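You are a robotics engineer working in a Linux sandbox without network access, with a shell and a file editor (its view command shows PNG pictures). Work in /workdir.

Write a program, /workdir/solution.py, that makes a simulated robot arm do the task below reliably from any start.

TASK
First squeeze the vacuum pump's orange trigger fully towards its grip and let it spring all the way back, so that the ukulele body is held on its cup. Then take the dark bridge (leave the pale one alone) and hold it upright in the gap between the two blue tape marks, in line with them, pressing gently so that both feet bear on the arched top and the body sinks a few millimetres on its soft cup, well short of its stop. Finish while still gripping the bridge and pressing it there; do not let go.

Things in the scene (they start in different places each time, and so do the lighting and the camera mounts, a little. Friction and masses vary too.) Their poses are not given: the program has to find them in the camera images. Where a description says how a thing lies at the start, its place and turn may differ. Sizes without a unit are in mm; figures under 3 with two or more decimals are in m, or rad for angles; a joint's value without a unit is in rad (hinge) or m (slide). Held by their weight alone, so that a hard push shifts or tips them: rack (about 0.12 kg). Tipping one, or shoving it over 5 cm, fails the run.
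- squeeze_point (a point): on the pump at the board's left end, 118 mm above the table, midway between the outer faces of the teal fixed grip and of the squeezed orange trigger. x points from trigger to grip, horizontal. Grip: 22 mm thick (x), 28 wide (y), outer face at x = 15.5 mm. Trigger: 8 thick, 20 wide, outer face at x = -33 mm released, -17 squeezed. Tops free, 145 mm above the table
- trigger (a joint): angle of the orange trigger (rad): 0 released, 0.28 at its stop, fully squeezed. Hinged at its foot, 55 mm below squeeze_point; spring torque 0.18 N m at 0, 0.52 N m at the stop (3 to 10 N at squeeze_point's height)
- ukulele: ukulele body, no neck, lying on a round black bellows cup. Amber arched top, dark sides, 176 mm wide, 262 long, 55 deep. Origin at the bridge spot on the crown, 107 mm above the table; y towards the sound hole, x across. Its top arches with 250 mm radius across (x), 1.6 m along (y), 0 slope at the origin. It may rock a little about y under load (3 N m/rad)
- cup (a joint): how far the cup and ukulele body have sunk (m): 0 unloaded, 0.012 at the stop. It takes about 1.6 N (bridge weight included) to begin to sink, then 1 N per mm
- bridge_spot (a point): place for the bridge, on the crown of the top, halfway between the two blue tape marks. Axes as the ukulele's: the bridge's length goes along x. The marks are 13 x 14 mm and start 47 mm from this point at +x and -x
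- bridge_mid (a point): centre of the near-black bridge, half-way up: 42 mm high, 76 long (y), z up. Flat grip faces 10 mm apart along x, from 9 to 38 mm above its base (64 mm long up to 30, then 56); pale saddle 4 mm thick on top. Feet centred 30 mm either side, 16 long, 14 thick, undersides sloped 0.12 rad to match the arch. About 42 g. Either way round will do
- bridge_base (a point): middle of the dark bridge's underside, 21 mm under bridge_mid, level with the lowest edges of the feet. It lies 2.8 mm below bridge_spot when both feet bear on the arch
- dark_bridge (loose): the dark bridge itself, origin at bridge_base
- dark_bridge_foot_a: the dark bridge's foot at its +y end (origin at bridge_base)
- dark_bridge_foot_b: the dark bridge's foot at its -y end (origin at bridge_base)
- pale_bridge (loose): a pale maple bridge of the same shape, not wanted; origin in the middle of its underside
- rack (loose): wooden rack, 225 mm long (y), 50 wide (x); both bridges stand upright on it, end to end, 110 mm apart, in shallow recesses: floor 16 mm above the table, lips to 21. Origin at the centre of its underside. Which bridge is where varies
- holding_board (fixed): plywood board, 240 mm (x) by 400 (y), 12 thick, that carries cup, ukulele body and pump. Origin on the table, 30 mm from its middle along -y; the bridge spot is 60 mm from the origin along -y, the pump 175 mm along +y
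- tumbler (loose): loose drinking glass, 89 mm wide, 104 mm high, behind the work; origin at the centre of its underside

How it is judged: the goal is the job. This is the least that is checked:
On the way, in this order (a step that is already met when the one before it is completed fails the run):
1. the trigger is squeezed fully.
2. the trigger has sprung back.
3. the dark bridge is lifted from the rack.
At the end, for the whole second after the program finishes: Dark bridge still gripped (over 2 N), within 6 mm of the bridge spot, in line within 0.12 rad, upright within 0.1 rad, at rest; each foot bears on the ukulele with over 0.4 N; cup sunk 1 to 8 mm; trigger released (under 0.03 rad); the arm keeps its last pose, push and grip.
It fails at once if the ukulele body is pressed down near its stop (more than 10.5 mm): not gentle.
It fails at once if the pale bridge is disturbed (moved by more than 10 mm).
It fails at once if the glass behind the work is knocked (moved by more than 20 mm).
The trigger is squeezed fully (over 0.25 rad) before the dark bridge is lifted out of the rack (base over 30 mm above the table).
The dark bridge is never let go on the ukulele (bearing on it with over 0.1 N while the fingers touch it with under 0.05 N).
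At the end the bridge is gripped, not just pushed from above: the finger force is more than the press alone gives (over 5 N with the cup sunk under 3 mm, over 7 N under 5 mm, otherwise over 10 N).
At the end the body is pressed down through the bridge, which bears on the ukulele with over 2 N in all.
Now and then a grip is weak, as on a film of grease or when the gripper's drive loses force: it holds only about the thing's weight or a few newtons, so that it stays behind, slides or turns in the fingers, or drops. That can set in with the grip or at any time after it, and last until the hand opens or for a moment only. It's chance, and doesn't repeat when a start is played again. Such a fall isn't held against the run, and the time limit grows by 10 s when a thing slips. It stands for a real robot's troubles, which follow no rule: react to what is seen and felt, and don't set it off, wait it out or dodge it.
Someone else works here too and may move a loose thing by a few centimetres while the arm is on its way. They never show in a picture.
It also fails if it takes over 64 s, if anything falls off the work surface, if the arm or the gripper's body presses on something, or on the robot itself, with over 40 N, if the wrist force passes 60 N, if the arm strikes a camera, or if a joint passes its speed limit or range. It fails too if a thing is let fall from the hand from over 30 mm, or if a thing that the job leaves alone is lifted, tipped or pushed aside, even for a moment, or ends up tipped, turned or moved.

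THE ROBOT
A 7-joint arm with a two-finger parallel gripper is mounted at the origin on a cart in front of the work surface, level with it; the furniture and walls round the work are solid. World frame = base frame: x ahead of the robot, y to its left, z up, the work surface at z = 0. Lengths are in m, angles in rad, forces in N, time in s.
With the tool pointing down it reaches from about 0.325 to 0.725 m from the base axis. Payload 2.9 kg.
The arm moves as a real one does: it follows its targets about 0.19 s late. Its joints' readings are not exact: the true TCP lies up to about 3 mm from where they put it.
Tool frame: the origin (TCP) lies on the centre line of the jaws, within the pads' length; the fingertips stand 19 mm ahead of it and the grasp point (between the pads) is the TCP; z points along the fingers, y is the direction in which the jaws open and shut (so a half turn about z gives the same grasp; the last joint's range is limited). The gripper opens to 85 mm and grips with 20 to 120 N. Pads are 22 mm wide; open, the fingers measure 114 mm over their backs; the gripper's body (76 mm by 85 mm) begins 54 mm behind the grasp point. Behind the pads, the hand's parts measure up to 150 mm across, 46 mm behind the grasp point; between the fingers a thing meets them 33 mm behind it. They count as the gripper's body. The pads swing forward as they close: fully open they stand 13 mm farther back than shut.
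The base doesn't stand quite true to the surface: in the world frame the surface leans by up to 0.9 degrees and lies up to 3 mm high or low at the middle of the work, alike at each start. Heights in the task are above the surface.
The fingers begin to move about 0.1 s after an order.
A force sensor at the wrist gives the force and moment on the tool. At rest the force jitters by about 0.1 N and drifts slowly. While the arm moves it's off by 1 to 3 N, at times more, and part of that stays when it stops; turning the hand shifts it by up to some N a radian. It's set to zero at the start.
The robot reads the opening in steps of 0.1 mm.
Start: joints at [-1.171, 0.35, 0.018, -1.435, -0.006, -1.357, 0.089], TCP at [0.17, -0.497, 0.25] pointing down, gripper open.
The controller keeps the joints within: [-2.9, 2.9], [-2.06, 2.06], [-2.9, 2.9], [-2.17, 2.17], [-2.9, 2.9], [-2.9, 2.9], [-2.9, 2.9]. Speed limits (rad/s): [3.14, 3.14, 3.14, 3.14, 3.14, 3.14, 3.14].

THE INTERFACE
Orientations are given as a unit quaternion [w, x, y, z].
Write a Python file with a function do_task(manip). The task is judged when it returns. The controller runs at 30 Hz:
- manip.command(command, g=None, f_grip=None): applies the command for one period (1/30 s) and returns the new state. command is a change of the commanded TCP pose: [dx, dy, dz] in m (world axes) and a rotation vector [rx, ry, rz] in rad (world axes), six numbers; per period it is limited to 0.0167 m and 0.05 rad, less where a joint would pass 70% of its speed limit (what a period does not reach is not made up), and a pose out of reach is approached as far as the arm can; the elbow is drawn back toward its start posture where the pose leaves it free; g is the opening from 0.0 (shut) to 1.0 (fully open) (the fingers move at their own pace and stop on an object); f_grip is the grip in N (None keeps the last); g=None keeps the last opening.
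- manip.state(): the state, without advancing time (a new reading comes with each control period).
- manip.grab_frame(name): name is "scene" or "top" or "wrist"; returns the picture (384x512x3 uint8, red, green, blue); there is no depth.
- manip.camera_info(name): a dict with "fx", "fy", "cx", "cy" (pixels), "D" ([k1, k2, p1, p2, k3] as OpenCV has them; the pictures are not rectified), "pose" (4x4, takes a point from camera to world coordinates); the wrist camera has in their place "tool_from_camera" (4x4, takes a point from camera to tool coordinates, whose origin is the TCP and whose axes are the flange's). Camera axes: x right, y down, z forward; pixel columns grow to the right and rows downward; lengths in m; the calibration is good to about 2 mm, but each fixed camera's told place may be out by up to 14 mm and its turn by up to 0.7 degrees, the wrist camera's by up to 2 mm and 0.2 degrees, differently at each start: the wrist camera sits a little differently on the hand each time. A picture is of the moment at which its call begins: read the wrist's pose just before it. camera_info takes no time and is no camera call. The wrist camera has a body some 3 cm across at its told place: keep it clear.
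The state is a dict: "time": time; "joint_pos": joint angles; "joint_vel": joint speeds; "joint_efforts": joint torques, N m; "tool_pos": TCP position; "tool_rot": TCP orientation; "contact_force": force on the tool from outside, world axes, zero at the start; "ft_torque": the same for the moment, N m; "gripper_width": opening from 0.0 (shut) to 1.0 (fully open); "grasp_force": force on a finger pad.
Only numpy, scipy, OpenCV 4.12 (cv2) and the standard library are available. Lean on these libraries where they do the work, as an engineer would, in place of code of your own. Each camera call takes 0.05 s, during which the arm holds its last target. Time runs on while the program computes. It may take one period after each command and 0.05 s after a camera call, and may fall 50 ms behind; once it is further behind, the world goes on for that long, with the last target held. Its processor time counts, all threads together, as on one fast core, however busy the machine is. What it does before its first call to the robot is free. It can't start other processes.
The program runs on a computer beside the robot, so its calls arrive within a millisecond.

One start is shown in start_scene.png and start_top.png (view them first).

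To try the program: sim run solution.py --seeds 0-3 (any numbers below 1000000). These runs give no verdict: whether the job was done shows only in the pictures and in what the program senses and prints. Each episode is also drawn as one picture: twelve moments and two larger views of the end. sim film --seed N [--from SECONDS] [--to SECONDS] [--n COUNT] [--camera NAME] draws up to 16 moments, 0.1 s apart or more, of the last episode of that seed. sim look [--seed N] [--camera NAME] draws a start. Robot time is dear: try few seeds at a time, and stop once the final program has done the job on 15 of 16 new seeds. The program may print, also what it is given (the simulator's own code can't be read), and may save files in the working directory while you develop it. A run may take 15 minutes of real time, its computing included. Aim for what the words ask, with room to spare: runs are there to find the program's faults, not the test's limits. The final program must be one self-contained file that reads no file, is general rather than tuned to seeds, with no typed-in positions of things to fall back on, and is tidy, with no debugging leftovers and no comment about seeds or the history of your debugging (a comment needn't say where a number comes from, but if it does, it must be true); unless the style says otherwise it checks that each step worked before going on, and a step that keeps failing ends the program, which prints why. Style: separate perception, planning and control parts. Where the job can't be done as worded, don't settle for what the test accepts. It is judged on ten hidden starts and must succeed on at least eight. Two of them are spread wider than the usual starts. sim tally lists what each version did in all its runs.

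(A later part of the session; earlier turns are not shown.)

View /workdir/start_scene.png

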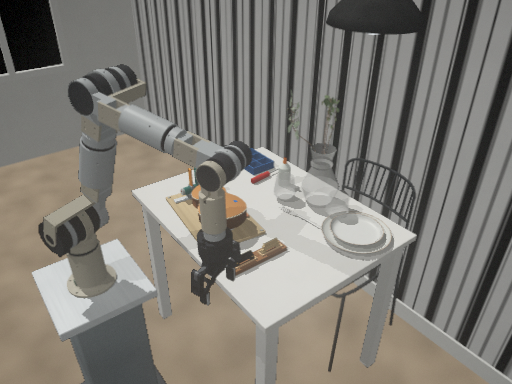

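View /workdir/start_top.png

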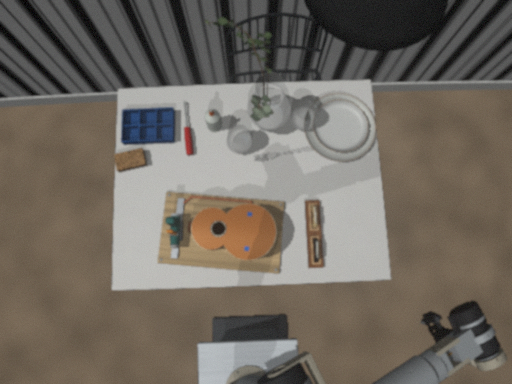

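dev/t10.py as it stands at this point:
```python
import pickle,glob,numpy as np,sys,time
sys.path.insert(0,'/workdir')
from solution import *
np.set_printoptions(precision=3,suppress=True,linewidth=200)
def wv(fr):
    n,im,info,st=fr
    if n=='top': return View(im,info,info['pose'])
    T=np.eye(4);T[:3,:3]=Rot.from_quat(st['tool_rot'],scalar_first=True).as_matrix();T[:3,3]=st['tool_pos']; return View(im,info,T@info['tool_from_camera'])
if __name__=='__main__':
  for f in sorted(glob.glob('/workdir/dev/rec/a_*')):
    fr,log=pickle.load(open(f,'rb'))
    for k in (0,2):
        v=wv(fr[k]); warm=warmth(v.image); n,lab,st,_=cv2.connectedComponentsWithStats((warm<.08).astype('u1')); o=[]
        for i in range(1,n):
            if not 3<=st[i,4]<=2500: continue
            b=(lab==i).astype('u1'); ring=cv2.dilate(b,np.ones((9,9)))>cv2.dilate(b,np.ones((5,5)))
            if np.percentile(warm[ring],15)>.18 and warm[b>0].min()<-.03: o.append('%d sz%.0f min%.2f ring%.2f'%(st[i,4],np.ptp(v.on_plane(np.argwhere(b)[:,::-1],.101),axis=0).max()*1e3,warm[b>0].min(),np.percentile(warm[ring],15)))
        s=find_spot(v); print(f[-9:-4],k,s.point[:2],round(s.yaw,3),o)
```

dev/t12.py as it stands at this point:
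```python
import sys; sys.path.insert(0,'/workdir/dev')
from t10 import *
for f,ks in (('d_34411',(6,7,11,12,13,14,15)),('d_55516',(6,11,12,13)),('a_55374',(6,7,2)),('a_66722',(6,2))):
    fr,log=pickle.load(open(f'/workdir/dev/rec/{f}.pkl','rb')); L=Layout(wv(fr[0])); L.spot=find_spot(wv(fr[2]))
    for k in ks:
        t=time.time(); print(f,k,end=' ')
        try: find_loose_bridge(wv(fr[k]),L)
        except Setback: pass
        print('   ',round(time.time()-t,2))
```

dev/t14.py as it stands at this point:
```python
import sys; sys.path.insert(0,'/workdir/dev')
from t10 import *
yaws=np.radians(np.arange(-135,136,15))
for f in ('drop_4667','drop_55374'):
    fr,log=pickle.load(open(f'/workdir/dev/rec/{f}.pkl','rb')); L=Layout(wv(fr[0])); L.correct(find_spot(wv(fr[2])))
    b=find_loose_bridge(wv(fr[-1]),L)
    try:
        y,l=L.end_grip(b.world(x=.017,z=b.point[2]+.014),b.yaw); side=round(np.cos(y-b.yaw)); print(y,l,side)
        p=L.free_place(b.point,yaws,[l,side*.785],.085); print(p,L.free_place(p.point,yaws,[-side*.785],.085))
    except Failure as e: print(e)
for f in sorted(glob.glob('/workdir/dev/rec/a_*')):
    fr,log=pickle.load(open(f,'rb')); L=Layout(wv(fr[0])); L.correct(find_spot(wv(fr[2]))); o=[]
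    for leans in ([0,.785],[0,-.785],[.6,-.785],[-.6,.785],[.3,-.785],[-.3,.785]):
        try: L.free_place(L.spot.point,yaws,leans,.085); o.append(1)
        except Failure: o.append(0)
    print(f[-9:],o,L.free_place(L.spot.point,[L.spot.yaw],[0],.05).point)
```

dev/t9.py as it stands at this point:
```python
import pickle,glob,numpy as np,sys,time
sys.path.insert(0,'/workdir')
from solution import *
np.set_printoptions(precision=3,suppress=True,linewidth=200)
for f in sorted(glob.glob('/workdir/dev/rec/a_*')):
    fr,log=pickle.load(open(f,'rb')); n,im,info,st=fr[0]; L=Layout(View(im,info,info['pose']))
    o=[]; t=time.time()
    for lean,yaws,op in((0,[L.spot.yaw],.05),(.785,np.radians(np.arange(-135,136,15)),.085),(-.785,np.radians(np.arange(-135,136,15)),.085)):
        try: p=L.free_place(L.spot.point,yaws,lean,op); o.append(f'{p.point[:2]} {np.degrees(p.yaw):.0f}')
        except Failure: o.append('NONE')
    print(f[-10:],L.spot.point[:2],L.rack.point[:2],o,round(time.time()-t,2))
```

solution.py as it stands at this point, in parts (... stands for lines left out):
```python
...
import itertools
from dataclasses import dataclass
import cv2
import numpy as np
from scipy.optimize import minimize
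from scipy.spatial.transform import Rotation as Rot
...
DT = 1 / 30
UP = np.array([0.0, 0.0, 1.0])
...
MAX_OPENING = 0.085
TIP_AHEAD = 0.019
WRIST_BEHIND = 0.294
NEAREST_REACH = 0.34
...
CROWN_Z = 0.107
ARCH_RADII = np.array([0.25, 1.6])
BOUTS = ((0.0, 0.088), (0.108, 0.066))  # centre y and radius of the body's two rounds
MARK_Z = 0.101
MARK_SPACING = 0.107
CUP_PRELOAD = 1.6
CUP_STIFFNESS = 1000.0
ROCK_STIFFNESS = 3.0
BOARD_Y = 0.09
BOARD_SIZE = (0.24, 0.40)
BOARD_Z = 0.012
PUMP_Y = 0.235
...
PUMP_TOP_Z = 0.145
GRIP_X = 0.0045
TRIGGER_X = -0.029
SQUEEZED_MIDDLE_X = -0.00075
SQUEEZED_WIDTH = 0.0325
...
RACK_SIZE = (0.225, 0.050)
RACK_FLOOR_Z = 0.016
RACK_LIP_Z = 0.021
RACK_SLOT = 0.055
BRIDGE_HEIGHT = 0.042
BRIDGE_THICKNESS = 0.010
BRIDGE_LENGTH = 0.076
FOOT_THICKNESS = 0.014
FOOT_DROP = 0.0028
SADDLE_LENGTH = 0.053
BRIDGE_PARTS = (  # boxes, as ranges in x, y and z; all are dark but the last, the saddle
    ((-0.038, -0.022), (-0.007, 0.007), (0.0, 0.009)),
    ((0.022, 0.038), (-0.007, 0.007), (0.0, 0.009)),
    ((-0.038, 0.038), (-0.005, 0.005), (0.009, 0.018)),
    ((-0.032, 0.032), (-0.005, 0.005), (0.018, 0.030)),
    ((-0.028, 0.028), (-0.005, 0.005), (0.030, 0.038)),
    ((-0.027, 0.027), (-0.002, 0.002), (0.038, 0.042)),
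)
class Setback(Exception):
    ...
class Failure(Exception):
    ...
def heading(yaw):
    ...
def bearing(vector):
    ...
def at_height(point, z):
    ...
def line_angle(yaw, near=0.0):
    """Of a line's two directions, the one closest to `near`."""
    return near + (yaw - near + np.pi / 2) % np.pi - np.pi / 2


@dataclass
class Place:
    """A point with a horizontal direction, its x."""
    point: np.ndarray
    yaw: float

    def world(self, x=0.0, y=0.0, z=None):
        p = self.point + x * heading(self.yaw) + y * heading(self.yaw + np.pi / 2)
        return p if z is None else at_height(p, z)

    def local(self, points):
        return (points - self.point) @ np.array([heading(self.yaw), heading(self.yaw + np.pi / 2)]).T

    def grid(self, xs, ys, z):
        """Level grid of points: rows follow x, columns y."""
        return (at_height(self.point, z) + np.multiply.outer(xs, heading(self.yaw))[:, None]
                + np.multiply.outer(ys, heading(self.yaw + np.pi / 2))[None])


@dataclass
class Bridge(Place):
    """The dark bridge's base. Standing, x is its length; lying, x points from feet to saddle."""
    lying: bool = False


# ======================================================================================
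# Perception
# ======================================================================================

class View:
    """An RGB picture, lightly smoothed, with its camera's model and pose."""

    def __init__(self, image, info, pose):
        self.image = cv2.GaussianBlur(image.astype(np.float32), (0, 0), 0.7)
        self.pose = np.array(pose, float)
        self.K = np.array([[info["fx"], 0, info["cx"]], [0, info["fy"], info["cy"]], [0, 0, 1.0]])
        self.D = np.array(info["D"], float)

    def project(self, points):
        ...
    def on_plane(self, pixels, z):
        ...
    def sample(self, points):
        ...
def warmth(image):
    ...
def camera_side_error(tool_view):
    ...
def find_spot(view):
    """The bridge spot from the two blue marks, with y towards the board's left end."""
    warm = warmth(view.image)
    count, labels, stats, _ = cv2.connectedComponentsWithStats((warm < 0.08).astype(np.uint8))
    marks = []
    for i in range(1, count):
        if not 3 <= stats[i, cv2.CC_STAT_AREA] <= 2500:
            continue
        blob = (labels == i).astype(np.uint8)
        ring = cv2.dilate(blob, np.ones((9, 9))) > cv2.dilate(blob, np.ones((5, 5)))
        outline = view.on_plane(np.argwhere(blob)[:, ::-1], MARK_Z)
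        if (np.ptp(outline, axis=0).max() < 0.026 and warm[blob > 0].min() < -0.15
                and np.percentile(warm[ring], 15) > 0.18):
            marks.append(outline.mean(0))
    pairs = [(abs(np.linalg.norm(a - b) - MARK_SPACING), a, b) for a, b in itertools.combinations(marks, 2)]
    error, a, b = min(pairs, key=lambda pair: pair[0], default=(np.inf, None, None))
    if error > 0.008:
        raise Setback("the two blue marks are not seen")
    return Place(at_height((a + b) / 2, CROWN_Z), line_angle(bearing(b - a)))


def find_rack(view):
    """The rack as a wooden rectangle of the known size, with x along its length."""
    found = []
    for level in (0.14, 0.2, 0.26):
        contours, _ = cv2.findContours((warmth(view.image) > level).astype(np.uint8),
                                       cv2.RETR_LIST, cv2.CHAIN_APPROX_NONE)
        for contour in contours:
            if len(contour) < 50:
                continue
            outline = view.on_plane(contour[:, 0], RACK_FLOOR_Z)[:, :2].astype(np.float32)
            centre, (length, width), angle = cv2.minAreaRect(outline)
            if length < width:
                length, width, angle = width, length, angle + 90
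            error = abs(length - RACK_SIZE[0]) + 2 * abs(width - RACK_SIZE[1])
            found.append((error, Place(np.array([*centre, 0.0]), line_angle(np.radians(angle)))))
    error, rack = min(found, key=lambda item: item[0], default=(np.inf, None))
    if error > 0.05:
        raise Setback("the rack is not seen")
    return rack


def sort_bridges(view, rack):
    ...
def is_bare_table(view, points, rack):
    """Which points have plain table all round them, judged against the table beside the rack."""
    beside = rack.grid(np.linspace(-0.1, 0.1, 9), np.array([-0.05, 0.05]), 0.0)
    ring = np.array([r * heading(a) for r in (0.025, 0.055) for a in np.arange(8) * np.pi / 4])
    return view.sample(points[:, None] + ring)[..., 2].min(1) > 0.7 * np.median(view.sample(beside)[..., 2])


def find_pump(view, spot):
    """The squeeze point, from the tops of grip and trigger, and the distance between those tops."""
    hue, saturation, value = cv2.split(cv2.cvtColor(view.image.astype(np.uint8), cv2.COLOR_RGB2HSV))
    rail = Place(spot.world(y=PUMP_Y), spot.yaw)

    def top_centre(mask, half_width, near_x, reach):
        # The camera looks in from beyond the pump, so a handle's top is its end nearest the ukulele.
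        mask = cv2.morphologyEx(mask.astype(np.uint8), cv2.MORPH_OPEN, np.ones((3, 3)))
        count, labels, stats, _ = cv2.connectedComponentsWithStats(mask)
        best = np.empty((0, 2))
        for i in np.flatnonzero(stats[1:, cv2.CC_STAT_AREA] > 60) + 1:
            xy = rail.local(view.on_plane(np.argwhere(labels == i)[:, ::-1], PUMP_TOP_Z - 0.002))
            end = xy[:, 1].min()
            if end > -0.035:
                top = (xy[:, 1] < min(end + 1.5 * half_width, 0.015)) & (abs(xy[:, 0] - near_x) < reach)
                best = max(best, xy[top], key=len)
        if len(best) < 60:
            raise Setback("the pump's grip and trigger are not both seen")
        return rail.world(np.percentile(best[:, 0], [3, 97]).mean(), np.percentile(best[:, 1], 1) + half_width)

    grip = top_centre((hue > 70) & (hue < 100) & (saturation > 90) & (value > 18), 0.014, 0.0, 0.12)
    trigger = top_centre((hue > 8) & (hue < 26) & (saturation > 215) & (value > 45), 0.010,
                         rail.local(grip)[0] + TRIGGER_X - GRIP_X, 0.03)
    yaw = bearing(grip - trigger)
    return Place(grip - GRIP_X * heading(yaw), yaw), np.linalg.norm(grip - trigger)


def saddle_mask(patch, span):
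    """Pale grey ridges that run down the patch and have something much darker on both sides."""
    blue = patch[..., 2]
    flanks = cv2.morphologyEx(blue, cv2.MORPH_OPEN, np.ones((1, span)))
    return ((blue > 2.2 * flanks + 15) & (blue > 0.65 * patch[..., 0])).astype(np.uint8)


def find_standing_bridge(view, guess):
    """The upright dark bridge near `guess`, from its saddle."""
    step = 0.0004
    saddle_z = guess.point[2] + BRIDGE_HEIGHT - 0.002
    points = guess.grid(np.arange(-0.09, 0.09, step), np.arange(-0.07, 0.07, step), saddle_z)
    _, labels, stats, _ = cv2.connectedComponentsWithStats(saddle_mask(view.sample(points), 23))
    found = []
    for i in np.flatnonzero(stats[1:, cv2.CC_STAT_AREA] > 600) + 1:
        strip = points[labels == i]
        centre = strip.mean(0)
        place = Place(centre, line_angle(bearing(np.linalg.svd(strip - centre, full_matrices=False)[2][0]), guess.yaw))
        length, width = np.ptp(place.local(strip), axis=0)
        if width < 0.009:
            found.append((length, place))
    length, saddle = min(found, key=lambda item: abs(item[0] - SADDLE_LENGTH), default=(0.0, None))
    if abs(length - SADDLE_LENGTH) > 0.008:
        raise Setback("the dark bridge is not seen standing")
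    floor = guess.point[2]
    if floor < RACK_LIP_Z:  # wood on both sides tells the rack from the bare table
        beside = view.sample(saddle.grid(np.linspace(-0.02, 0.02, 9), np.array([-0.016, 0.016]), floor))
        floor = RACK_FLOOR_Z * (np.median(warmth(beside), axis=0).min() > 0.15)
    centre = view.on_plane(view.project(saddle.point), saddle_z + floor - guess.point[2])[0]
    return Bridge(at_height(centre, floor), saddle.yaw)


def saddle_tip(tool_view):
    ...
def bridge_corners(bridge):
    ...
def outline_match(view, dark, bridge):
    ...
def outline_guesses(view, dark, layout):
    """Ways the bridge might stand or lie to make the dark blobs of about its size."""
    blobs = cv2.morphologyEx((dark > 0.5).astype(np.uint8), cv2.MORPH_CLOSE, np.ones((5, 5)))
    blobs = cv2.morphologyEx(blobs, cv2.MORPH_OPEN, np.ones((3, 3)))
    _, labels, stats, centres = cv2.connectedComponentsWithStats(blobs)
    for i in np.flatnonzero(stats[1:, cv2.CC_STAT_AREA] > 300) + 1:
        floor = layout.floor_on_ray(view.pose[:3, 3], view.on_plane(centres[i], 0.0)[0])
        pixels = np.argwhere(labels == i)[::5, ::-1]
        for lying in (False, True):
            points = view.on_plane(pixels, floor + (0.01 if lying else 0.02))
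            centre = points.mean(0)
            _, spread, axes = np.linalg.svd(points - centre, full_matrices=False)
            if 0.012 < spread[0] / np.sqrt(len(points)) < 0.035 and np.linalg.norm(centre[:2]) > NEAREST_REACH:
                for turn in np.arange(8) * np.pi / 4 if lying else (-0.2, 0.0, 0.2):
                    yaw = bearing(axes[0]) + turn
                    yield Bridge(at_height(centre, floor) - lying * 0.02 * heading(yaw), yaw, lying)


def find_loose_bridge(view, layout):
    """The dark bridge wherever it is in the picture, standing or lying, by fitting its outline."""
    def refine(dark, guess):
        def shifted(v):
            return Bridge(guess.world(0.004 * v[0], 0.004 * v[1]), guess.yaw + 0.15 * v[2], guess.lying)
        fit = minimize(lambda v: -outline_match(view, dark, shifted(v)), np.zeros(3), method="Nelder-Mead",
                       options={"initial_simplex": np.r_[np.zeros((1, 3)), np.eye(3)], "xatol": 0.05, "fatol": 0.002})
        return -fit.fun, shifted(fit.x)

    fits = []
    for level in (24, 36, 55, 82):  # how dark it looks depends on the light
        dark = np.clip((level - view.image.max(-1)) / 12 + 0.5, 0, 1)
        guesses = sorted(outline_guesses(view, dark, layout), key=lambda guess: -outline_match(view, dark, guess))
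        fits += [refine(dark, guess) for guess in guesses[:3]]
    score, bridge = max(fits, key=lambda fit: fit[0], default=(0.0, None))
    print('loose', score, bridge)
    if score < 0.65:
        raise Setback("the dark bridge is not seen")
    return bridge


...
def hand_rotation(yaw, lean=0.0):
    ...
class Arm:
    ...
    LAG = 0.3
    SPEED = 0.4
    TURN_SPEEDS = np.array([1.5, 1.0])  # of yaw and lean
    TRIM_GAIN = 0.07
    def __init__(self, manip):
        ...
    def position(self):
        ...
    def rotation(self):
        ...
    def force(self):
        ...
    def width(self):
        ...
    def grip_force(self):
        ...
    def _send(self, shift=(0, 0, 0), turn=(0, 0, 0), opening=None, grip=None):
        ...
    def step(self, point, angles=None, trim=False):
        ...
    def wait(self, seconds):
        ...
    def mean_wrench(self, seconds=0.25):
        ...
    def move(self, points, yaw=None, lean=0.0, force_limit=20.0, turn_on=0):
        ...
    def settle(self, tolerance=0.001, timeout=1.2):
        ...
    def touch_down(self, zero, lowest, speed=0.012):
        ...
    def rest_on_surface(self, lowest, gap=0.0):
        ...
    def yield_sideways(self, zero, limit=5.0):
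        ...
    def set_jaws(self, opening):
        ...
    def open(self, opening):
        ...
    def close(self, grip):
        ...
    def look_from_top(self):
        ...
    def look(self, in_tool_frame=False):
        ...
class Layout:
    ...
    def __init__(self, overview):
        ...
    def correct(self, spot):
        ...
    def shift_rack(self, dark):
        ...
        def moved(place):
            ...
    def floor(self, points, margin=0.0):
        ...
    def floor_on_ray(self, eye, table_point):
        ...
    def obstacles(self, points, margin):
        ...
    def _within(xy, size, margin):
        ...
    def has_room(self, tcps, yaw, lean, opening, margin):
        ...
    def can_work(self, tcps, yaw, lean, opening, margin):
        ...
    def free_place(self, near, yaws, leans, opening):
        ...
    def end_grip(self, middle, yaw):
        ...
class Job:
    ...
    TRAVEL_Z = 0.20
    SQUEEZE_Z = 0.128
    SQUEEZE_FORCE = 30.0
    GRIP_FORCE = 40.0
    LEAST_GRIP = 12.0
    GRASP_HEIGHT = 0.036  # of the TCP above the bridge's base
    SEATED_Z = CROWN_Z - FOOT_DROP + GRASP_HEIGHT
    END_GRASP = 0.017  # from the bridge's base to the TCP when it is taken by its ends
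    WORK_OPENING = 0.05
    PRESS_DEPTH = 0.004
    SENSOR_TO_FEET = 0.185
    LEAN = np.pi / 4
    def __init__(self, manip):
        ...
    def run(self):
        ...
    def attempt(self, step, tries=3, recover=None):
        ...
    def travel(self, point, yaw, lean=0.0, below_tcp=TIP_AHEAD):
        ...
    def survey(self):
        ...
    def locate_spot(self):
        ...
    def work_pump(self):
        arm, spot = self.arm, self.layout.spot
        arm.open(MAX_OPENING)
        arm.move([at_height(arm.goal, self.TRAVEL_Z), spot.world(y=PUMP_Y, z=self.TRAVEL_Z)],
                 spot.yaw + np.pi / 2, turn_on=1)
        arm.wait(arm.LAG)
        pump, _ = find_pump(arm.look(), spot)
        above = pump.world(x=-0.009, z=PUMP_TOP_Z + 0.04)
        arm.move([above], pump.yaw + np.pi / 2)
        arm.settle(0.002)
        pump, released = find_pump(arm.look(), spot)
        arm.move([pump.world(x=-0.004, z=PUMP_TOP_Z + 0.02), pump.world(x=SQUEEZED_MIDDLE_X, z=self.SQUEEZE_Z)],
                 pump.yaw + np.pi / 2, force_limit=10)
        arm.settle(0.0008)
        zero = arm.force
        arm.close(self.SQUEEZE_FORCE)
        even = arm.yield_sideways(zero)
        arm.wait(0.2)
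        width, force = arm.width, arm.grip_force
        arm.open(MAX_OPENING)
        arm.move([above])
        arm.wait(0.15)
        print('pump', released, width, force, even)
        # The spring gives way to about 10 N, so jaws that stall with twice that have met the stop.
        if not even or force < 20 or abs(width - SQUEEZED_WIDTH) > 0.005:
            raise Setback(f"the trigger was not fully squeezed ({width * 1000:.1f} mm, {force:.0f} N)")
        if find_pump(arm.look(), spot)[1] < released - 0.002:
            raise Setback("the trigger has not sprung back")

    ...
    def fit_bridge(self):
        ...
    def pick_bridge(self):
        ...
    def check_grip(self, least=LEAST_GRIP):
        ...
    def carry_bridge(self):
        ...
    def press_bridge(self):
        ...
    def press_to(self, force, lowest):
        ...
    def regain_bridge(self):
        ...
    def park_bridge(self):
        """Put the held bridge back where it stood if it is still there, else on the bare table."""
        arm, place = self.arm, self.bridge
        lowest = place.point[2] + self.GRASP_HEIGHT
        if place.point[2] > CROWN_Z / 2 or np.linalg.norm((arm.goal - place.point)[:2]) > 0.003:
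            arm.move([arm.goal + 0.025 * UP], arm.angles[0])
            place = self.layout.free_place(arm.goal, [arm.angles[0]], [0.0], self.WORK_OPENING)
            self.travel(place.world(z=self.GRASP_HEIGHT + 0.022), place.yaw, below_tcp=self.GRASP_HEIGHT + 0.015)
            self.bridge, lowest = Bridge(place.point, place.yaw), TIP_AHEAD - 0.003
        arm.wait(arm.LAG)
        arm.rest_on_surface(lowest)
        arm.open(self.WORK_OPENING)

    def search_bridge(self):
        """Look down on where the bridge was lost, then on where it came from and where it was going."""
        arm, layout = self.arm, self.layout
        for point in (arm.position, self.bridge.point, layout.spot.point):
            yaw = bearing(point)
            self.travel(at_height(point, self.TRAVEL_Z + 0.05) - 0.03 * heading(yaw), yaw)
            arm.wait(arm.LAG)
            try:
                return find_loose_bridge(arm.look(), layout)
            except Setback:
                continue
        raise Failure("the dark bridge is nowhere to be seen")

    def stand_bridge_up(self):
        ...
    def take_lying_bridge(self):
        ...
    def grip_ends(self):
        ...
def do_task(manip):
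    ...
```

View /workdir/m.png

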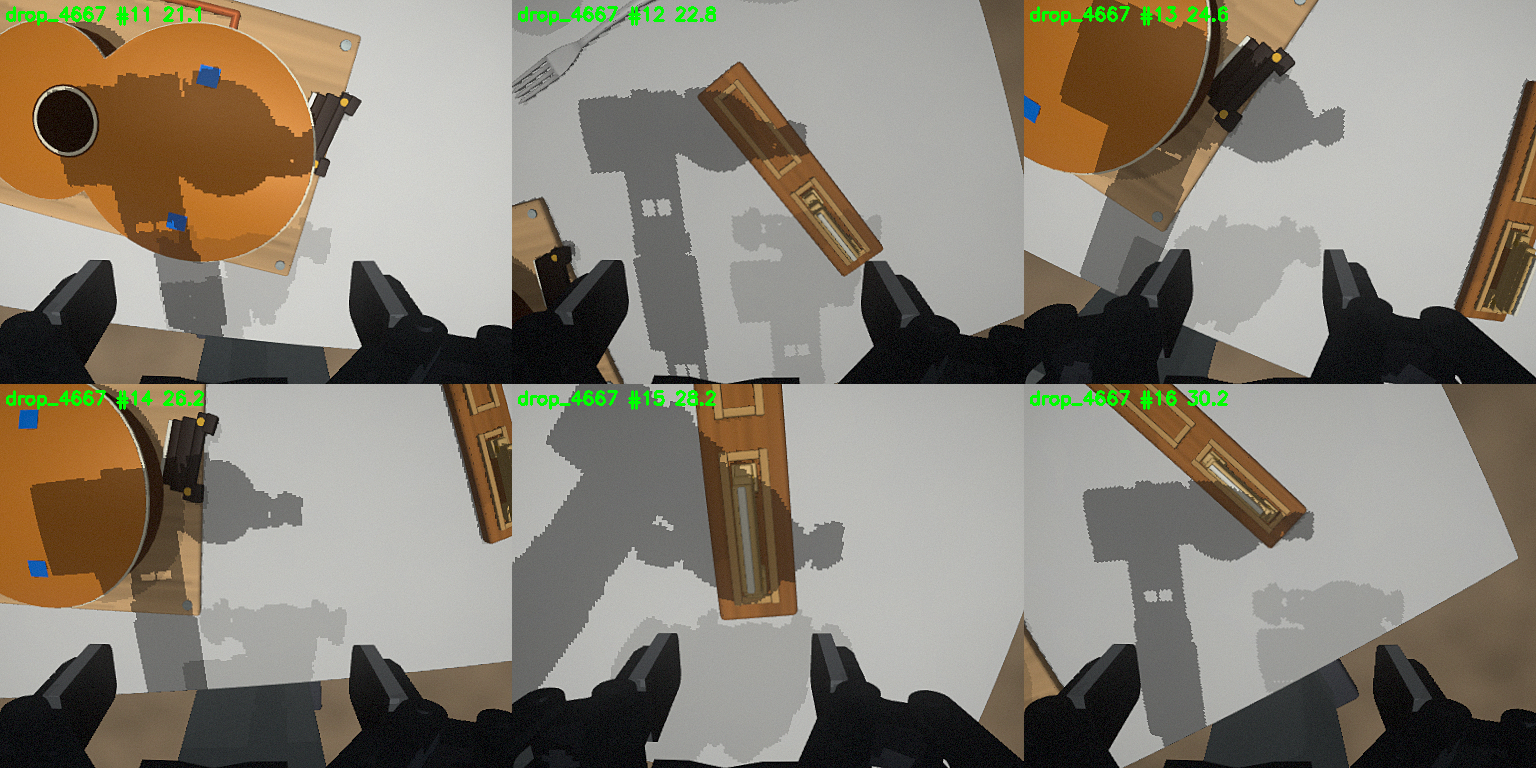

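```bash
cd /workdir; python3 - <<'E'
s=open('solution.py').read()
def rep(a,b):
    global s
    assert s.count(a)==1,(s.count(a),a); s=s.replace(a,b)
rep("""    fits = []
    for level in (24, 36, 55, 82):  # how dark it looks depends on the light
        dark = np.clip((level - view.image.max(-1)) / 12 + 0.5, 0, 1)
""","""    # Shaded wood is dark too, but keeps its colour.
    brightness = np.maximum(view.image.max(-1), 2.8 * (view.image[..., 0] - view.image[..., 2]))
    fits = []
    for level in (24, 36, 50, 66, 82):  # how dark the bridge looks depends on the light
        dark = np.clip((level - brightness) / 12 + 0.5, 0, 1)
""")
rep("""            if 0.012 < spread[0] / np.sqrt(len(points)) < 0.035 and np.linalg.norm(centre[:2]) > NEAREST_REACH:
""","""            if (0.012 < spread[0] / np.sqrt(len(points)) < 0.035 and np.linalg.norm(centre[:2]) > NEAREST_REACH
                    and np.linalg.norm(layout.pale.local(centre)) > 0.025):
""")
rep("score < 0.65","score < 0.68")
rep("""\"\"\"Look down on where the bridge was lost, then on where it came from and where it was going.\"\"\"""","""\"\"\"Look down on where the bridge was lost, then along its way.\"\"\"""")
rep("""        for point in (arm.position, self.bridge.point, layout.spot.point):
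""","""        beside_ukulele = layout.spot.world(y=-0.2)
        for point in (arm.position, beside_ukulele, self.bridge.point, layout.spot.point):
""")
open('solution.py','w').write(s)
E
cat > dev/t12.py <<'E'
import sys; sys.path.insert(0,'/workdir/dev')
from t10 import *
for f,ks in (('d_34411',(6,11,12,13,14)),('d_55516',(11,12)),('a_55374',(6,7,2)),('a_66722',(6,2)),('drop_4667',range(11,19)),('drop_55374',(11,12)),('drop_35321',(11,)),('drop_53709',(11,)),('drop_66722',(11,12)),('left_uke_53709',(12,))):
    fr,log=pickle.load(open(f'/workdir/dev/rec/{f}.pkl','rb')); L=Layout(wv(fr[0])); L.correct(find_spot(wv(fr[2])))
    for k in ks:
        t=time.time(); print(f,k,end=' ')
        try: find_loose_bridge(wv(fr[k]),L)
        except Setback: pass
        print('   ',round(time.time()-t,2))
E
python3 dev/t12.py | paste - -
```

```text
d_34411 6 loose 0.8130690455436707 Bridge(point=array([ 0.429, -0.277,  0.016]), yaw=np.float64(3.0774420077316074), lying=False)	    0.39
d_34411 11 loose 0.8370762467384338 Bridge(point=array([ 0.481, -0.174,  0.   ]), yaw=np.float64(1.6491032253740177), lying=True)	    0.19
d_34411 12 loose 0.8412233591079712 Bridge(point=array([ 0.478, -0.173,  0.   ]), yaw=np.float64(1.6489091295053018), lying=True)	    0.28
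d_34411 13 loose 0.9084566235542297 Bridge(point=array([ 0.48 , -0.174,  0.   ]), yaw=np.float64(1.6625874532851879), lying=True)	    0.41
d_34411 14 loose 0.8393545746803284 Bridge(point=array([ 0.486, -0.155,  0.   ]), yaw=np.float64(2.6122806729187666), lying=False)	    0.37
d_55516 11 loose 0.8531518578529358 Bridge(point=array([ 0.491, -0.188,  0.   ]), yaw=np.float64(7.681650536050865), lying=True)	    0.57
d_55516 12 loose 0.8812803626060486 Bridge(point=array([ 0.49 , -0.187,  0.   ]), yaw=np.float64(7.68237573985072), lying=True)	    0.76
a_55374 6 loose 0.8422576189041138 Bridge(point=array([ 0.394, -0.194,  0.016]), yaw=np.float64(2.5876793156738858), lying=False)	    0.52
a_55374 7 loose 0.8282526135444641 Bridge(point=array([ 0.392, -0.193,  0.016]), yaw=np.float64(2.5823088454538152), lying=False)	    0.83
a_55374 2 loose 0.0 None	    0.11
a_66722 6 loose 0.7809911966323853 Bridge(point=array([ 0.508, -0.283,  0.016]), yaw=np.float64(3.007007824568924), lying=False)	    0.45
a_66722 2 loose 0.0 None	    0.11
drop_4667 11 loose 0.5541143417358398 Bridge(point=array([ 0.558, -0.018,  0.012]), yaw=np.float64(7.588756478949534), lying=True)	    0.24
drop_4667 12 loose 0.6974259614944458 Bridge(point=array([ 0.531, -0.029,  0.103]), yaw=np.float64(0.5759539971959529), lying=False)	    0.7
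drop_4667 13 loose 0.8601518869400024 Bridge(point=array([ 0.556, -0.015,  0.012]), yaw=np.float64(7.553026082474824), lying=True)	    0.61
drop_4667 14 loose 0.8636541962623596 Bridge(point=array([ 0.555, -0.017,  0.012]), yaw=np.float64(7.537575772046503), lying=True)	    0.39
drop_4667 15 loose 0.8046951293945312 Bridge(point=array([ 0.333, -0.165,  0.   ]), yaw=np.float64(1.5768834812925188), lying=True)	    0.3
drop_4667 16 loose 0.0 None	    0.12
drop_4667 17 loose 0.0 None	    0.1
drop_4667 18 loose 0.0 None	    0.11
drop_55374 11 loose 0.5773571133613586 Bridge(point=array([ 0.52, -0.06,  0.  ]), yaw=np.float64(4.162678984473576), lying=True)	    0.22
drop_55374 12 loose 0.8539024591445923 Bridge(point=array([ 0.524, -0.053,  0.012]), yaw=np.float64(3.7016642492657787), lying=True)	    0.45
drop_35321 11 loose 0.6313754320144653 Bridge(point=array([ 0.489, -0.024,  0.106]), yaw=np.float64(2.8936424394291134), lying=False)	    0.65
drop_53709 11 loose 0.6381222605705261 Bridge(point=array([ 0.547, -0.064,  0.104]), yaw=np.float64(-2.8993201193453375), lying=False)	    0.46
drop_66722 11 loose 0.8424363136291504 Bridge(point=array([ 0.521, -0.167,  0.   ]), yaw=np.float64(1.6421918735788301), lying=True)	    0.29
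drop_66722 12 loose 0.8755561709403992 Bridge(point=array([ 0.517, -0.167,  0.   ]), yaw=np.float64(1.6210772186191873), lying=True)	    0.39
left_uke_53709 12 loose 0.7008147239685059 Bridge(point=array([ 0.578, -0.016,  0.107]), yaw=np.float64(-2.9396044558493593), lying=False)	    0.39
```

```bash
cd /workdir; python3 - <<'E'
s=open('solution.py').read()
def rep(a,b):
    global s
    assert s.count(a)==1,(s.count(a),a); s=s.replace(a,b)
rep("    brightness = np.maximum(view.image.max(-1), 2.8 * (view.image[..., 0] - view.image[..., 2]))\n",
"    colour = cv2.erode(view.image[..., 0] - view.image[..., 2], np.ones((3, 3)))\n    brightness = np.maximum(view.image.max(-1), 3 * colour)\n")
rep("""    for i in np.flatnonzero(stats[1:, cv2.CC_STAT_AREA] > 300) + 1:
        floor""","""    above_fingers = centres[1:, 1] < 0.65 * len(dark)
    for i in np.flatnonzero((stats[1:, cv2.CC_STAT_AREA] > 300) & above_fingers) + 1:
        floor""")
rep("score < 0.68","score < 0.63")
open('solution.py','w').write(s)
E
python3 dev/t12.py | paste - - | cut -c1-120
```

```text
d_34411 6 loose 0.8970892429351807 Bridge(point=array([ 0.43 , -0.278,  0.016]), yaw=np.float64(3.0879196955220936), lyi
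d_34411 11 loose 0.84098219871521 Bridge(point=array([ 0.481, -0.174,  0.   ]), yaw=np.float64(1.6605763436389502), lyin
d_34411 12 loose 0.856229305267334 Bridge(point=array([ 0.479, -0.173,  0.   ]), yaw=np.float64(1.7023822651361231), lyi
d_34411 13 loose 0.9158297181129456 Bridge(point=array([ 0.48 , -0.174,  0.   ]), yaw=np.float64(1.6673101552981118), ly
d_34411 14 loose 0.8445650935173035 Bridge(point=array([ 0.486, -0.155,  0.   ]), yaw=np.float64(2.6122806729187666), ly
d_55516 11 loose 0.861301600933075 Bridge(point=array([ 0.491, -0.188,  0.   ]), yaw=np.float64(7.679934640424737), lyin
d_55516 12 loose 0.8907212615013123 Bridge(point=array([ 0.49 , -0.187,  0.   ]), yaw=np.float64(7.697289846534284), lyi
a_55374 6 loose 0.8501605987548828 Bridge(point=array([ 0.394, -0.194,  0.016]), yaw=np.float64(2.5824828763839927), lyi
a_55374 7 loose 0.892401397228241 Bridge(point=array([ 0.393, -0.194,  0.016]), yaw=np.float64(2.585737699447145), lying
a_55374 2 loose 0.48436105251312256 Bridge(point=array([0.541, 0.109, 0.104]), yaw=np.float64(2.0532070554823543), lying
a_66722 6 loose 0.8773297071456909 Bridge(point=array([ 0.508, -0.283,  0.016]), yaw=np.float64(3.010614905977927), lyin
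a_66722 2 loose 0.0 None	    0.04
drop_4667 11 loose 0.558208703994751 Bridge(point=array([ 0.557, -0.017,  0.012]), yaw=np.float64(7.5585944700720615), l
drop_4667 12 loose 0.0 None	    0.02
drop_4667 13 loose 0.8654508590698242 Bridge(point=array([ 0.557, -0.015,  0.012]), yaw=np.float64(7.566502842887835), l
drop_4667 14 loose 0.8688188195228577 Bridge(point=array([ 0.556, -0.016,  0.012]), yaw=np.float64(7.567107698732111), l
drop_4667 15 loose 0.0 None	    0.02
drop_4667 16 loose 0.0 None	    0.02
drop_4667 17 loose 0.0 None	    0.02
drop_4667 18 loose 0.4712126553058624 Bridge(point=array([0.548, 0.17 , 0.104]), yaw=np.float64(7.967495849793863), lyin
drop_55374 11 loose 0.5759027600288391 Bridge(point=array([ 0.521, -0.06 ,  0.   ]), yaw=np.float64(4.19272936218739), l
drop_55374 12 loose 0.8745370507240295 Bridge(point=array([ 0.524, -0.053,  0.012]), yaw=np.float64(3.7050533846116425),
drop_35321 11 loose 0.7056776285171509 Bridge(point=array([ 0.489, -0.024,  0.106]), yaw=np.float64(2.8971916985340553),
drop_53709 11 loose 0.7304584383964539 Bridge(point=array([ 0.548, -0.064,  0.104]), yaw=np.float64(-2.905502519719732),
drop_66722 11 loose 0.8487260937690735 Bridge(point=array([ 0.521, -0.167,  0.   ]), yaw=np.float64(1.6407695205661041),
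drop_66722 12 loose 0.8811565637588501 Bridge(point=array([ 0.517, -0.168,  0.   ]), yaw=np.float64(1.6178706385517685),
left_uke_53709 12 loose 0.7890064120292664 Bridge(point=array([ 0.579, -0.016,  0.107]), yaw=np.float64(-2.9607244337473
```

```bash
cd /workdir; python3 - <<'E'
import re
s=open('solution.py').read()
def rep(a,b):
    global s
    assert s.count(a)==1,(s.count(a),a); s=s.replace(a,b)
s=re.sub(r"\n +print\('(loose|pump|pick|seat|press|ends)'.*","",s)
rep("""        if (np.ptp(outline, axis=0).max() < 0.026 and warm[blob > 0].min() < -0.15
                and np.percentile(warm[ring], 15) > 0.18):
""","""        wood = np.percentile(warm[ring], 15)
        if np.ptp(outline, axis=0).max() < 0.026 and wood > 0.15 and wood - warm[blob > 0].min() > 0.45:
""")
rep("(0.14, 0.2, 0.26)","(0.14, 0.2, 0.26, 0.32)")
rep("blue > 0.65 * patch","blue > 0.6 * patch"); rep("axis=0).min() > 0.15)","axis=0).min() > 0.2)")
rep("def find_pump(view, spot):","def find_pump(view, guess):")
rep("""    rail = Place(spot.world(y=PUMP_Y), spot.yaw)
""","")
s=s.replace("rail.local","guess.local").replace("rail.world","guess.world")
rep("min(end + 1.5 * half_width, 0.015)","min(end + half_width, 0.015)")
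rep("len(best) < 60","len(best) < 40")
rep("pump, _ = find_pump(arm.look(), spot)","pump, _ = find_pump(arm.look(), Place(spot.world(y=PUMP_Y), spot.yaw))")
rep("pump, released = find_pump(arm.look(), spot)","pump, released = find_pump(arm.look(), pump)")
rep("find_pump(arm.look(), spot)[1]","find_pump(arm.look(), pump)[1]")
rep("""        arm.rest_on_surface(lowest)
        arm.open(self.WORK_OPENING)""","""        arm.rest_on_surface(lowest)
        arm.open(min(arm.width + 0.04, MAX_OPENING))""")
open('solution.py','w').write(s)
E
cat > dev/t15.py <<'E'
import sys; sys.path.insert(0,'/workdir/dev')
from t10 import *
def tint(v,g,gam=1):
    v.image=np.clip(255*(v.image/255)**gam*np.array(g,'f4'),0,255).astype('f4'); return v
T={'base':((1,1,1),1),'warm':((1.1,1,.85),1),'cool':((.88,1,1.15),1),'dim':((.6,.6,.6),1),'bright':((1.35,1.35,1.35),1),'flat':((1,1,1),.8),'hard':((1,1,1),1.25)}
for f in sorted(glob.glob('/workdir/dev/rec/a_*')):
    fr,log=pickle.load(open(f,'rb')); ref=None; o=[]
    for k,t in T.items():
        try:
            L=Layout(tint(wv(fr[0]),*t)); L.correct(find_spot(tint(wv(fr[2]),*t))); sp=L.spot
            p1,_=find_pump(tint(wv(fr[3]),*t),Place(sp.world(y=PUMP_Y),sp.yaw)); p,s1=find_pump(tint(wv(fr[4]),*t),p1); _,s2=find_pump(tint(wv(fr[5]),*t),p)
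            b=find_standing_bridge(tint(wv(fr[6]),*t),L.dark); b=find_standing_bridge(tint(wv(fr[7]),*t),b)
            tips=[saddle_tip(tint(View(x[1],x[2],x[2]['tool_from_camera']),*t)) for x in fr[8:] if x[0]=='wrist']
            r=np.r_[sp.point,p.point,b.point]
            if ref is None: ref=r; y0=p.yaw; o.append('yaw %.2f %.2f'%(p1.yaw-sp.yaw,p.yaw-sp.yaw))
            o.append('%s %.1f/%.2f/%.1f/%.1f'%(k,abs(r-ref).max()*1e3,p.yaw-y0,(s2-s1)*1e3,np.ptp([x[0] for x in tips])*1e3))
        except (Setback,TypeError) as e: o.append(f'{k} FAIL {e}')
    print(f[-9:-4],*o,sep=' | ')
E
python3 dev/t15.py
```

```text
_1442 | yaw -0.02 -0.02 | base 0.0/0.00/-0.3/0.2 | warm 0.8/-0.00/-0.1/0.0 | cool 0.4/-0.02/-0.1/0.2 | dim 0.1/-0.00/0.0/0.2 | bright 0.0/-0.00/-0.3/0.2 | flat FAIL the dark bridge is not seen standing | hard 0.4/-0.02/-0.2/0.2
34411 | yaw -0.03 -0.05 | base 0.0/0.00/-0.2/0.2 | warm 0.3/0.01/0.0/0.2 | cool 0.1/0.00/-0.1/0.0 | dim 0.1/0.00/-0.2/0.0 | bright 0.1/-0.00/-0.2/0.0 | flat 0.1/0.00/0.1/0.2 | hard 0.2/0.00/-0.1/0.2
35321 | yaw -0.05 -0.05 | base 0.0/0.00/-0.1/0.2 | warm 0.1/0.00/-0.1/0.2 | cool 0.1/0.00/-0.2/0.2 | dim 0.3/-0.00/-0.1/0.0 | bright 0.0/0.00/-0.1/0.2 | flat 0.0/0.00/-0.0/0.2 | hard 0.0/0.00/-0.2/0.2
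_4667 | yaw -0.07 -0.07 | base 0.0/0.00/-0.2/1.0 | warm 2.8/0.02/-0.8/1.0 | cool FAIL the rack is not seen | dim 0.3/-0.00/-0.2/1.2 | bright 0.1/-0.00/-0.2/1.0 | flat 2.5/0.00/0.1/1.2 | hard 0.4/0.02/0.1/1.0
53709 | yaw 0.04 0.02 | base 0.0/0.00/-0.2/0.2 | warm 0.2/0.01/-0.2/0.4 | cool FAIL the two blue marks are not seen | dim 0.1/0.00/-0.3/0.2 | bright 0.0/0.01/-0.2/0.2 | flat 0.3/0.00/-0.1/0.2 | hard 0.1/0.00/-0.2/0.0
55374 | yaw 0.11 0.08 | base 0.0/0.00/0.5/0.0 | warm 0.2/0.01/0.1/0.2 | cool 2.2/0.00/-0.1/0.0 | dim FAIL the dark bridge is not seen standing | bright 0.2/0.00/0.2/0.0 | flat FAIL the dark bridge is not seen standing | hard 1.6/0.02/0.1/0.0
55516 | yaw 0.08 0.10 | base 0.0/0.00/-0.2/0.0 | warm 0.4/-0.00/-0.2/0.2 | cool 0.1/-0.00/-0.2/0.0 | dim 0.4/-0.00/-0.4/0.0 | bright 0.2/0.00/-0.2/0.0 | flat 0.3/-0.02/-0.1/0.0 | hard 0.1/-0.00/-0.5/0.0
66722 | yaw -0.07 -0.07 | base 0.0/0.00/-0.0/0.2 | warm 0.3/0.01/-0.0/0.2 | cool 0.3/0.00/0.1/0.0 | dim 0.3/-0.00/-0.0/0.0 | bright 0.2/0.00/0.1/0.0 | flat 0.1/0.00/-0.1/0.2 | hard 0.4/-0.00/-0.0/0.2
69869 | yaw -0.07 -0.05 | base 0.0/0.00/-0.2/0.0 | warm 0.1/0.01/-0.3/0.0 | cool 0.2/-0.00/-0.2/0.2 | dim 0.1/-0.00/-0.1/0.0 | bright 0.0/-0.00/-0.1/0.2 | flat 0.2/-0.00/-0.2/0.0 | hard 0.0/0.02/0.1/0.0
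_8305 | yaw -0.01 0.01 | base 0.0/0.00/0.0/0.0 | warm 0.2/-0.00/0.4/0.2 | cool FAIL the rack is not seen | dim 0.1/-0.00/-0.2/0.2 | bright 0.2/0.00/-0.0/0.0 | flat 0.3/0.00/0.2/0.2 | hard 0.1/-0.00/-0.1/0.0
93087 | yaw 0.61 0.09 | base 0.0/0.00/-0.4/0.8 | warm FAIL the pump's grip and trigger are not both seen | cool 1.6/0.04/0.3/0.6 | dim 0.2/-0.00/-0.2/0.8 | bright 0.1/-0.00/-0.1/0.6 | flat FAIL the pump's grip and trigger are not both seen | hard 1.6/0.04/-0.3/0.4
98070 | yaw 0.11 0.11 | base 0.0/0.00/-0.1/0.0 | warm 0.2/0.01/-0.0/0.0 | cool 0.2/0.00/-0.4/0.2 | dim 0.0/0.00/-0.0/0.0 | bright 0.1/-0.00/-0.1/0.0 | flat 0.3/-0.01/-0.0/0.2 | hard 0.1/0.01/-0.2/0.0
```

```bash
cd /workdir; cat > dev/t16.py <<'E'
import sys; sys.path.insert(0,'/workdir/dev')
from t10 import *
out=[]
for f,k in (('a_93087',3),('a_93087',4),('a_4667',4),('a_55374',4)):
    fr,log=pickle.load(open(f'/workdir/dev/rec/{f}.pkl','rb')); v=wv(fr[k]); h,s,val=cv2.split(cv2.cvtColor(v.image.astype('u1'),cv2.COLOR_RGB2HSV))
    m=np.dstack([(h>70)&(h<100)&(s>90)&(val>18),s*0>0,(h>8)&(h<26)&(s>215)&(val>45)]).astype('u1')*255
    c=(slice(130,300),slice(150,340))
    out.append(cv2.resize(np.vstack([v.image[c][...,::-1].astype('u1'),m[c],cv2.cvtColor(s[c],8)]),None,fx=2,fy=2))
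cv2.imwrite('/workdir/m.png',np.hstack(out))
for f in ('a_55374','a_1442'):
    fr,log=pickle.load(open(f'/workdir/dev/rec/{f}.pkl','rb')); v=wv(fr[6]); print(v.image[150,225:262:2].round().astype(int).T)
E
python3 dev/t16.py
```

View /workdir/m.png

```text
[[ 67  68  70  71  74  74  76  88  92  93  92  72  72  71  46  49  46 135 209]
 [ 48  50  51  51  54  53  55  70  73  73  74  54  50  53  38  41  38 128 202]
 [ 35  36  38  37  37  35  37  49  49  51  52  37  36  36  31  36  33 115 181]]
[[133 121 158 157 157 113 120  71  33  37 133 170 168 162  50  39  29  60 112]
 [ 86  86 121 121 121  82  76  46  24  31 131 172 172 162  43  32  23  40  71]
 [ 45  53  79  77  78  52  40  30  21  26 119 174 173 156  39  27  18  28  42]]
```

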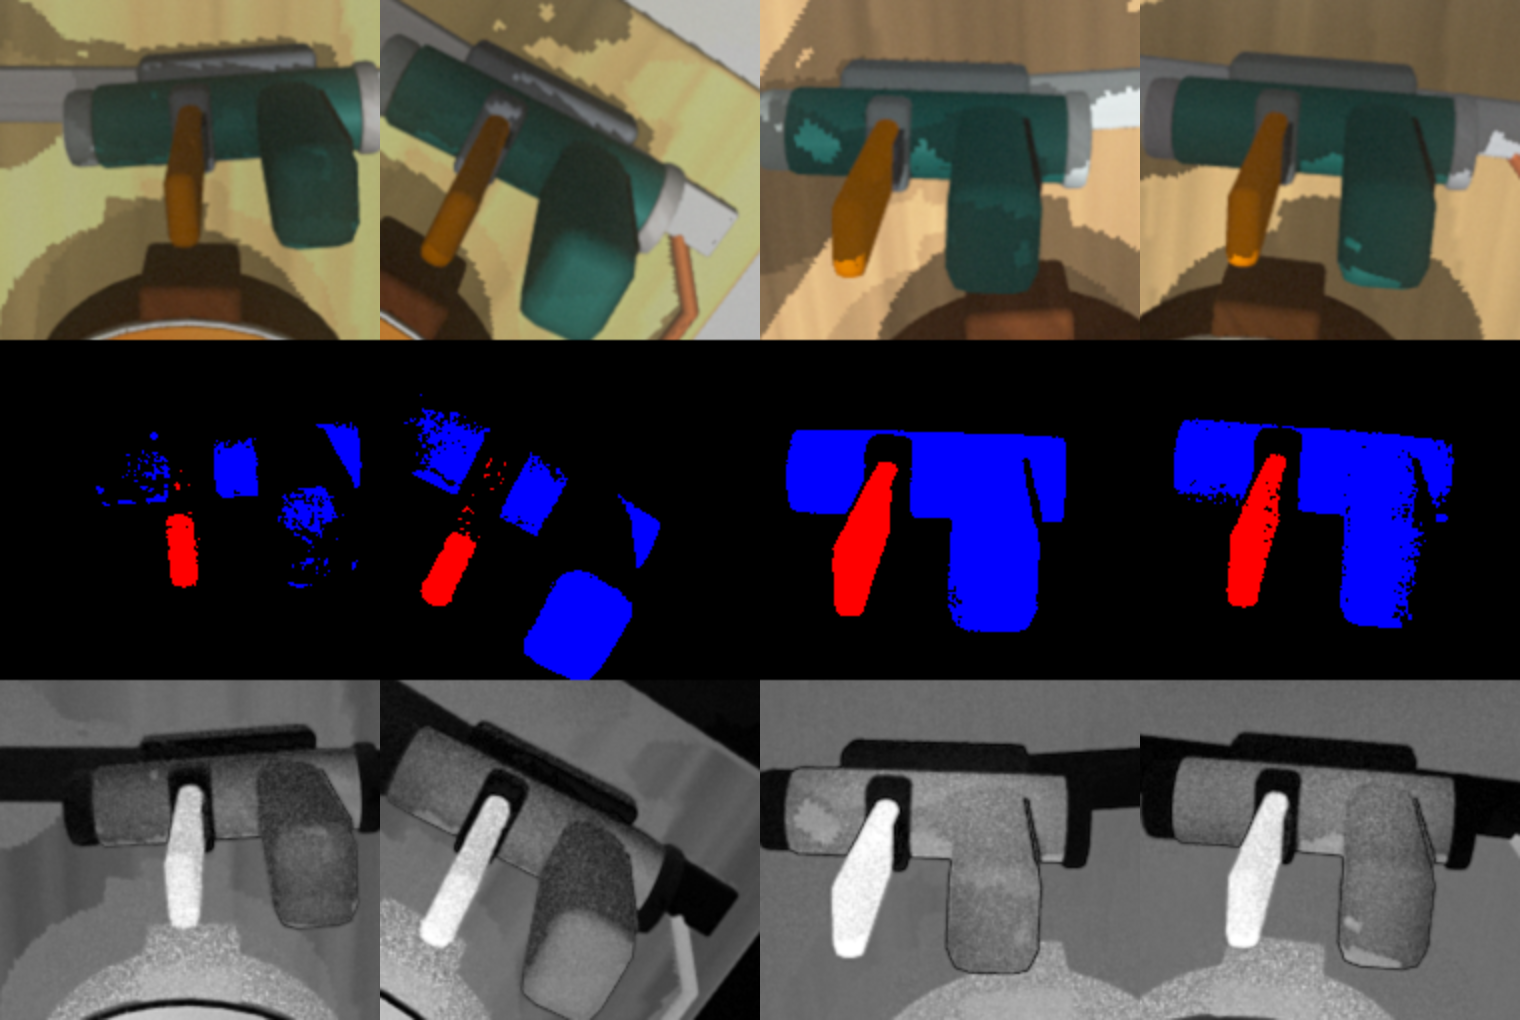

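```bash
cd /workdir; python3 - <<'E'
s=open('solution.py').read()
def rep(a,b):
    global s
    assert s.count(a)==1,(s.count(a),a); s=s.replace(a,b)
rep('''    """An RGB picture, lightly smoothed, with its camera's model and pose."""''','''    """An RGB picture, white-balanced and lightly smoothed, with its camera's model and pose."""''')
rep("cv2.GaussianBlur(image.astype(np.float32), (0, 0), 0.7)","white_balance(cv2.GaussianBlur(image.astype(np.float32), (0, 0), 0.7))")
rep("class View:",'''def white_balance(image):
    """Make the brighter near-grey pixels, mostly the table, grey."""
    pixels = image[::6, ::6].reshape(-1, 3)
    value = pixels.max(1)
    grey = pixels[(np.ptp(pixels, axis=1) < 0.3 * value) & (value > 0.6 * np.percentile(value, 95))]
    if len(grey) < 0.02 * len(pixels):
        return image
    white = np.median(grey[grey.sum(1) >= np.median(grey.sum(1))], axis=0)
    return image * (white.mean() / white)


class View:''')
rep("    hue, saturation, value = cv2.split(cv2.cvtColor(view.image.astype(np.uint8), cv2.COLOR_RGB2HSV))\n","    red, green, blue = cv2.split(view.image)\n")
rep("(hue > 70) & (hue < 100) & (saturation > 90) & (value > 18)","(green > 1.12 * red + 2) & (blue > red)")
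rep("""(hue > 8) & (hue < 26) & (saturation > 215) & (value > 45), 0.010,
                         guess""","warmth(view.image) > 0.55, 0.010, guess")
rep("""    blue = patch[..., 2]
    flanks = cv2.morphologyEx(blue, cv2.MORPH_OPEN, np.ones((1, span)))
    return ((blue > 2.2 * flanks + 15) & (blue > 0.6 * patch[..., 0])).astype(np.uint8)""",
"""    red, _, blue = cv2.split(patch)
    flanks = cv2.morphologyEx(red, cv2.MORPH_OPEN, np.ones((1, span)))
    return ((red > 1.7 * flanks + 10) & (blue > 0.68 * red)).astype(np.uint8)""")
open('solution.py','w').write(s)
s=open('dev/t15.py').read()
s=s.replace("v.image=np.clip(255*(v.image/255)**gam*np.array(g,'f4'),0,255).astype('f4'); return v","v.image=white_balance(np.clip(255*(np.maximum(v.raw,0)/255)**gam*np.array(g,'f4'),0,255).astype('f4')); return v")
s=s.replace("def tint","_i=View.__init__\ndef _n(s,im,*a): _i(s,im,*a); s.raw=cv2.GaussianBlur(im.astype('f4'),(0,0),.7)\nView.__init__=_n\ndef tint",1)
open('dev/t15.py','w').write(s)
E
python3 dev/t15.py; cat > dev/t17.py <<'E'
import sys; sys.path.insert(0,'/workdir/dev')
from t10 import *
n=0
for f in sorted(glob.glob('/workdir/dev/rec/*')):
    fr,log=pickle.load(open(f,'rb')); L=Layout(wv(fr[0])); L.correct(find_spot(wv(fr[2])))
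    for k,x in enumerate(fr[6:]):
        if x[0]=='top': continue
        v=wv(x); px=v.project(L.pale.point+.04*UP)
        if not(30<px[0]<480 and 20<px[1]<360): continue
        n+=1
        try:
            b=find_standing_bridge(v,L.pale)
            if np.linalg.norm((b.point-L.pale.point)[:2])<.04: print('PALE taken',f,k+6)
        except Setback: pass
print(n,'frames with the pale bridge')
E
python3 dev/t17.py; python3 dev/t12.py | paste - - >/dev/null
```

```text
_1442 | yaw -0.02 -0.03 | base 0.0/0.00/-0.2/0.0 | warm 0.0/0.00/-0.2/0.0 | cool 0.0/0.00/-0.2/0.0 | dim 0.3/0.00/-0.4/0.2 | bright 0.1/0.00/-0.2/0.0 | flat 0.1/0.00/-0.2/0.2 | hard 0.2/0.00/-0.2/0.0
34411 | yaw -0.03 -0.05 | base 0.0/0.00/-0.1/0.0 | warm 0.0/-0.00/-0.1/0.0 | cool 0.0/0.00/-0.1/0.0 | dim 0.1/-0.00/-0.1/0.0 | bright 0.1/0.00/-0.1/0.2 | flat 0.0/-0.00/-0.1/0.0 | hard 0.1/0.00/-0.1/0.0
35321 | yaw -0.05 -0.05 | base 0.0/0.00/-0.1/0.2 | warm 0.1/0.00/-0.1/0.2 | cool 0.1/0.00/-0.1/0.2 | dim 0.0/0.00/-0.1/0.2 | bright 0.0/-0.00/-0.1/0.2 | flat 0.1/-0.00/-0.1/0.2 | hard 0.0/0.01/-0.1/0.2
_4667 | yaw -0.08 -0.07 | base 0.0/0.00/-0.1/1.0 | warm 0.0/0.00/-0.1/1.0 | cool 0.0/-0.00/-0.1/1.0 | dim 0.1/0.00/-0.0/1.2 | bright 0.0/0.00/-0.2/1.0 | flat 0.2/-0.00/-0.0/1.0 | hard 0.0/0.00/-0.2/1.0
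53709 | yaw 0.04 0.02 | base 0.0/0.00/-0.2/0.2 | warm 0.0/0.00/-0.2/0.2 | cool 0.0/0.00/-0.2/0.2 | dim 0.1/0.00/-0.2/0.2 | bright 0.1/0.01/-0.2/0.4 | flat 0.1/0.00/-0.2/0.2 | hard 1.9/0.47/-9.9/0.2
55374 | yaw 0.10 0.09 | base 0.0/0.00/-0.1/0.0 | warm 0.0/0.00/-0.1/0.0 | cool 0.0/0.00/-0.1/0.0 | dim 0.3/-0.01/-0.2/0.2 | bright 0.1/0.00/-0.1/0.0 | flat 0.4/-0.01/-0.1/0.2 | hard 0.1/0.00/-0.0/0.0
55516 | yaw 0.10 0.10 | base 0.0/0.00/-0.3/0.0 | warm 0.0/0.00/-0.3/0.0 | cool 0.0/-0.00/-0.3/0.0 | dim 0.6/0.00/-0.2/0.2 | bright 0.1/-0.00/-0.2/0.2 | flat 0.1/0.00/-0.2/0.2 | hard 0.4/-0.00/-0.2/0.0
66722 | yaw -0.07 -0.07 | base 0.0/0.00/-0.0/0.0 | warm 0.0/0.00/-0.1/0.0 | cool 0.0/-0.00/0.0/0.0 | dim 0.1/-0.00/0.1/0.0 | bright 0.0/-0.00/0.1/0.0 | flat 0.0/-0.00/0.0/0.0 | hard 0.2/0.01/-0.1/0.0
69869 | yaw -0.05 -0.05 | base 0.0/0.00/0.0/0.2 | warm 0.0/0.00/0.0/0.2 | cool 0.0/0.00/0.0/0.2 | dim 0.4/0.02/-0.1/0.0 | bright 0.1/-0.00/0.1/0.2 | flat 0.1/-0.00/-0.2/0.2 | hard 0.0/0.00/0.0/0.2
_8305 | yaw -0.01 0.01 | base 0.0/0.00/0.4/0.0 | warm 0.0/0.00/0.4/0.0 | cool 0.0/0.00/0.4/0.0 | dim 0.2/0.00/0.1/0.0 | bright 0.2/0.00/0.2/0.0 | flat 0.1/0.00/0.0/0.0 | hard 0.2/-0.00/0.2/0.0
93087 | yaw 0.12 0.13 | base 0.0/0.00/0.2/0.4 | warm 0.0/0.00/0.2/0.4 | cool 0.0/0.00/0.2/0.4 | dim 0.1/-0.00/0.5/0.6 | bright 0.5/0.00/-0.0/0.2 | flat 0.4/-0.00/0.5/0.6 | hard 0.1/0.00/0.0/0.2
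98070 | yaw 0.10 0.11 | base 0.0/0.00/0.1/0.0 | warm 0.0/-0.00/0.1/0.0 | cool 0.0/0.00/0.1/0.0 | dim 0.2/-0.00/-0.1/0.0 | bright 0.2/0.01/-0.2/0.0 | flat 0.1/-0.01/-0.1/0.2 | hard 0.3/-0.00/-0.0/0.0
21 frames with the pale bridge
```

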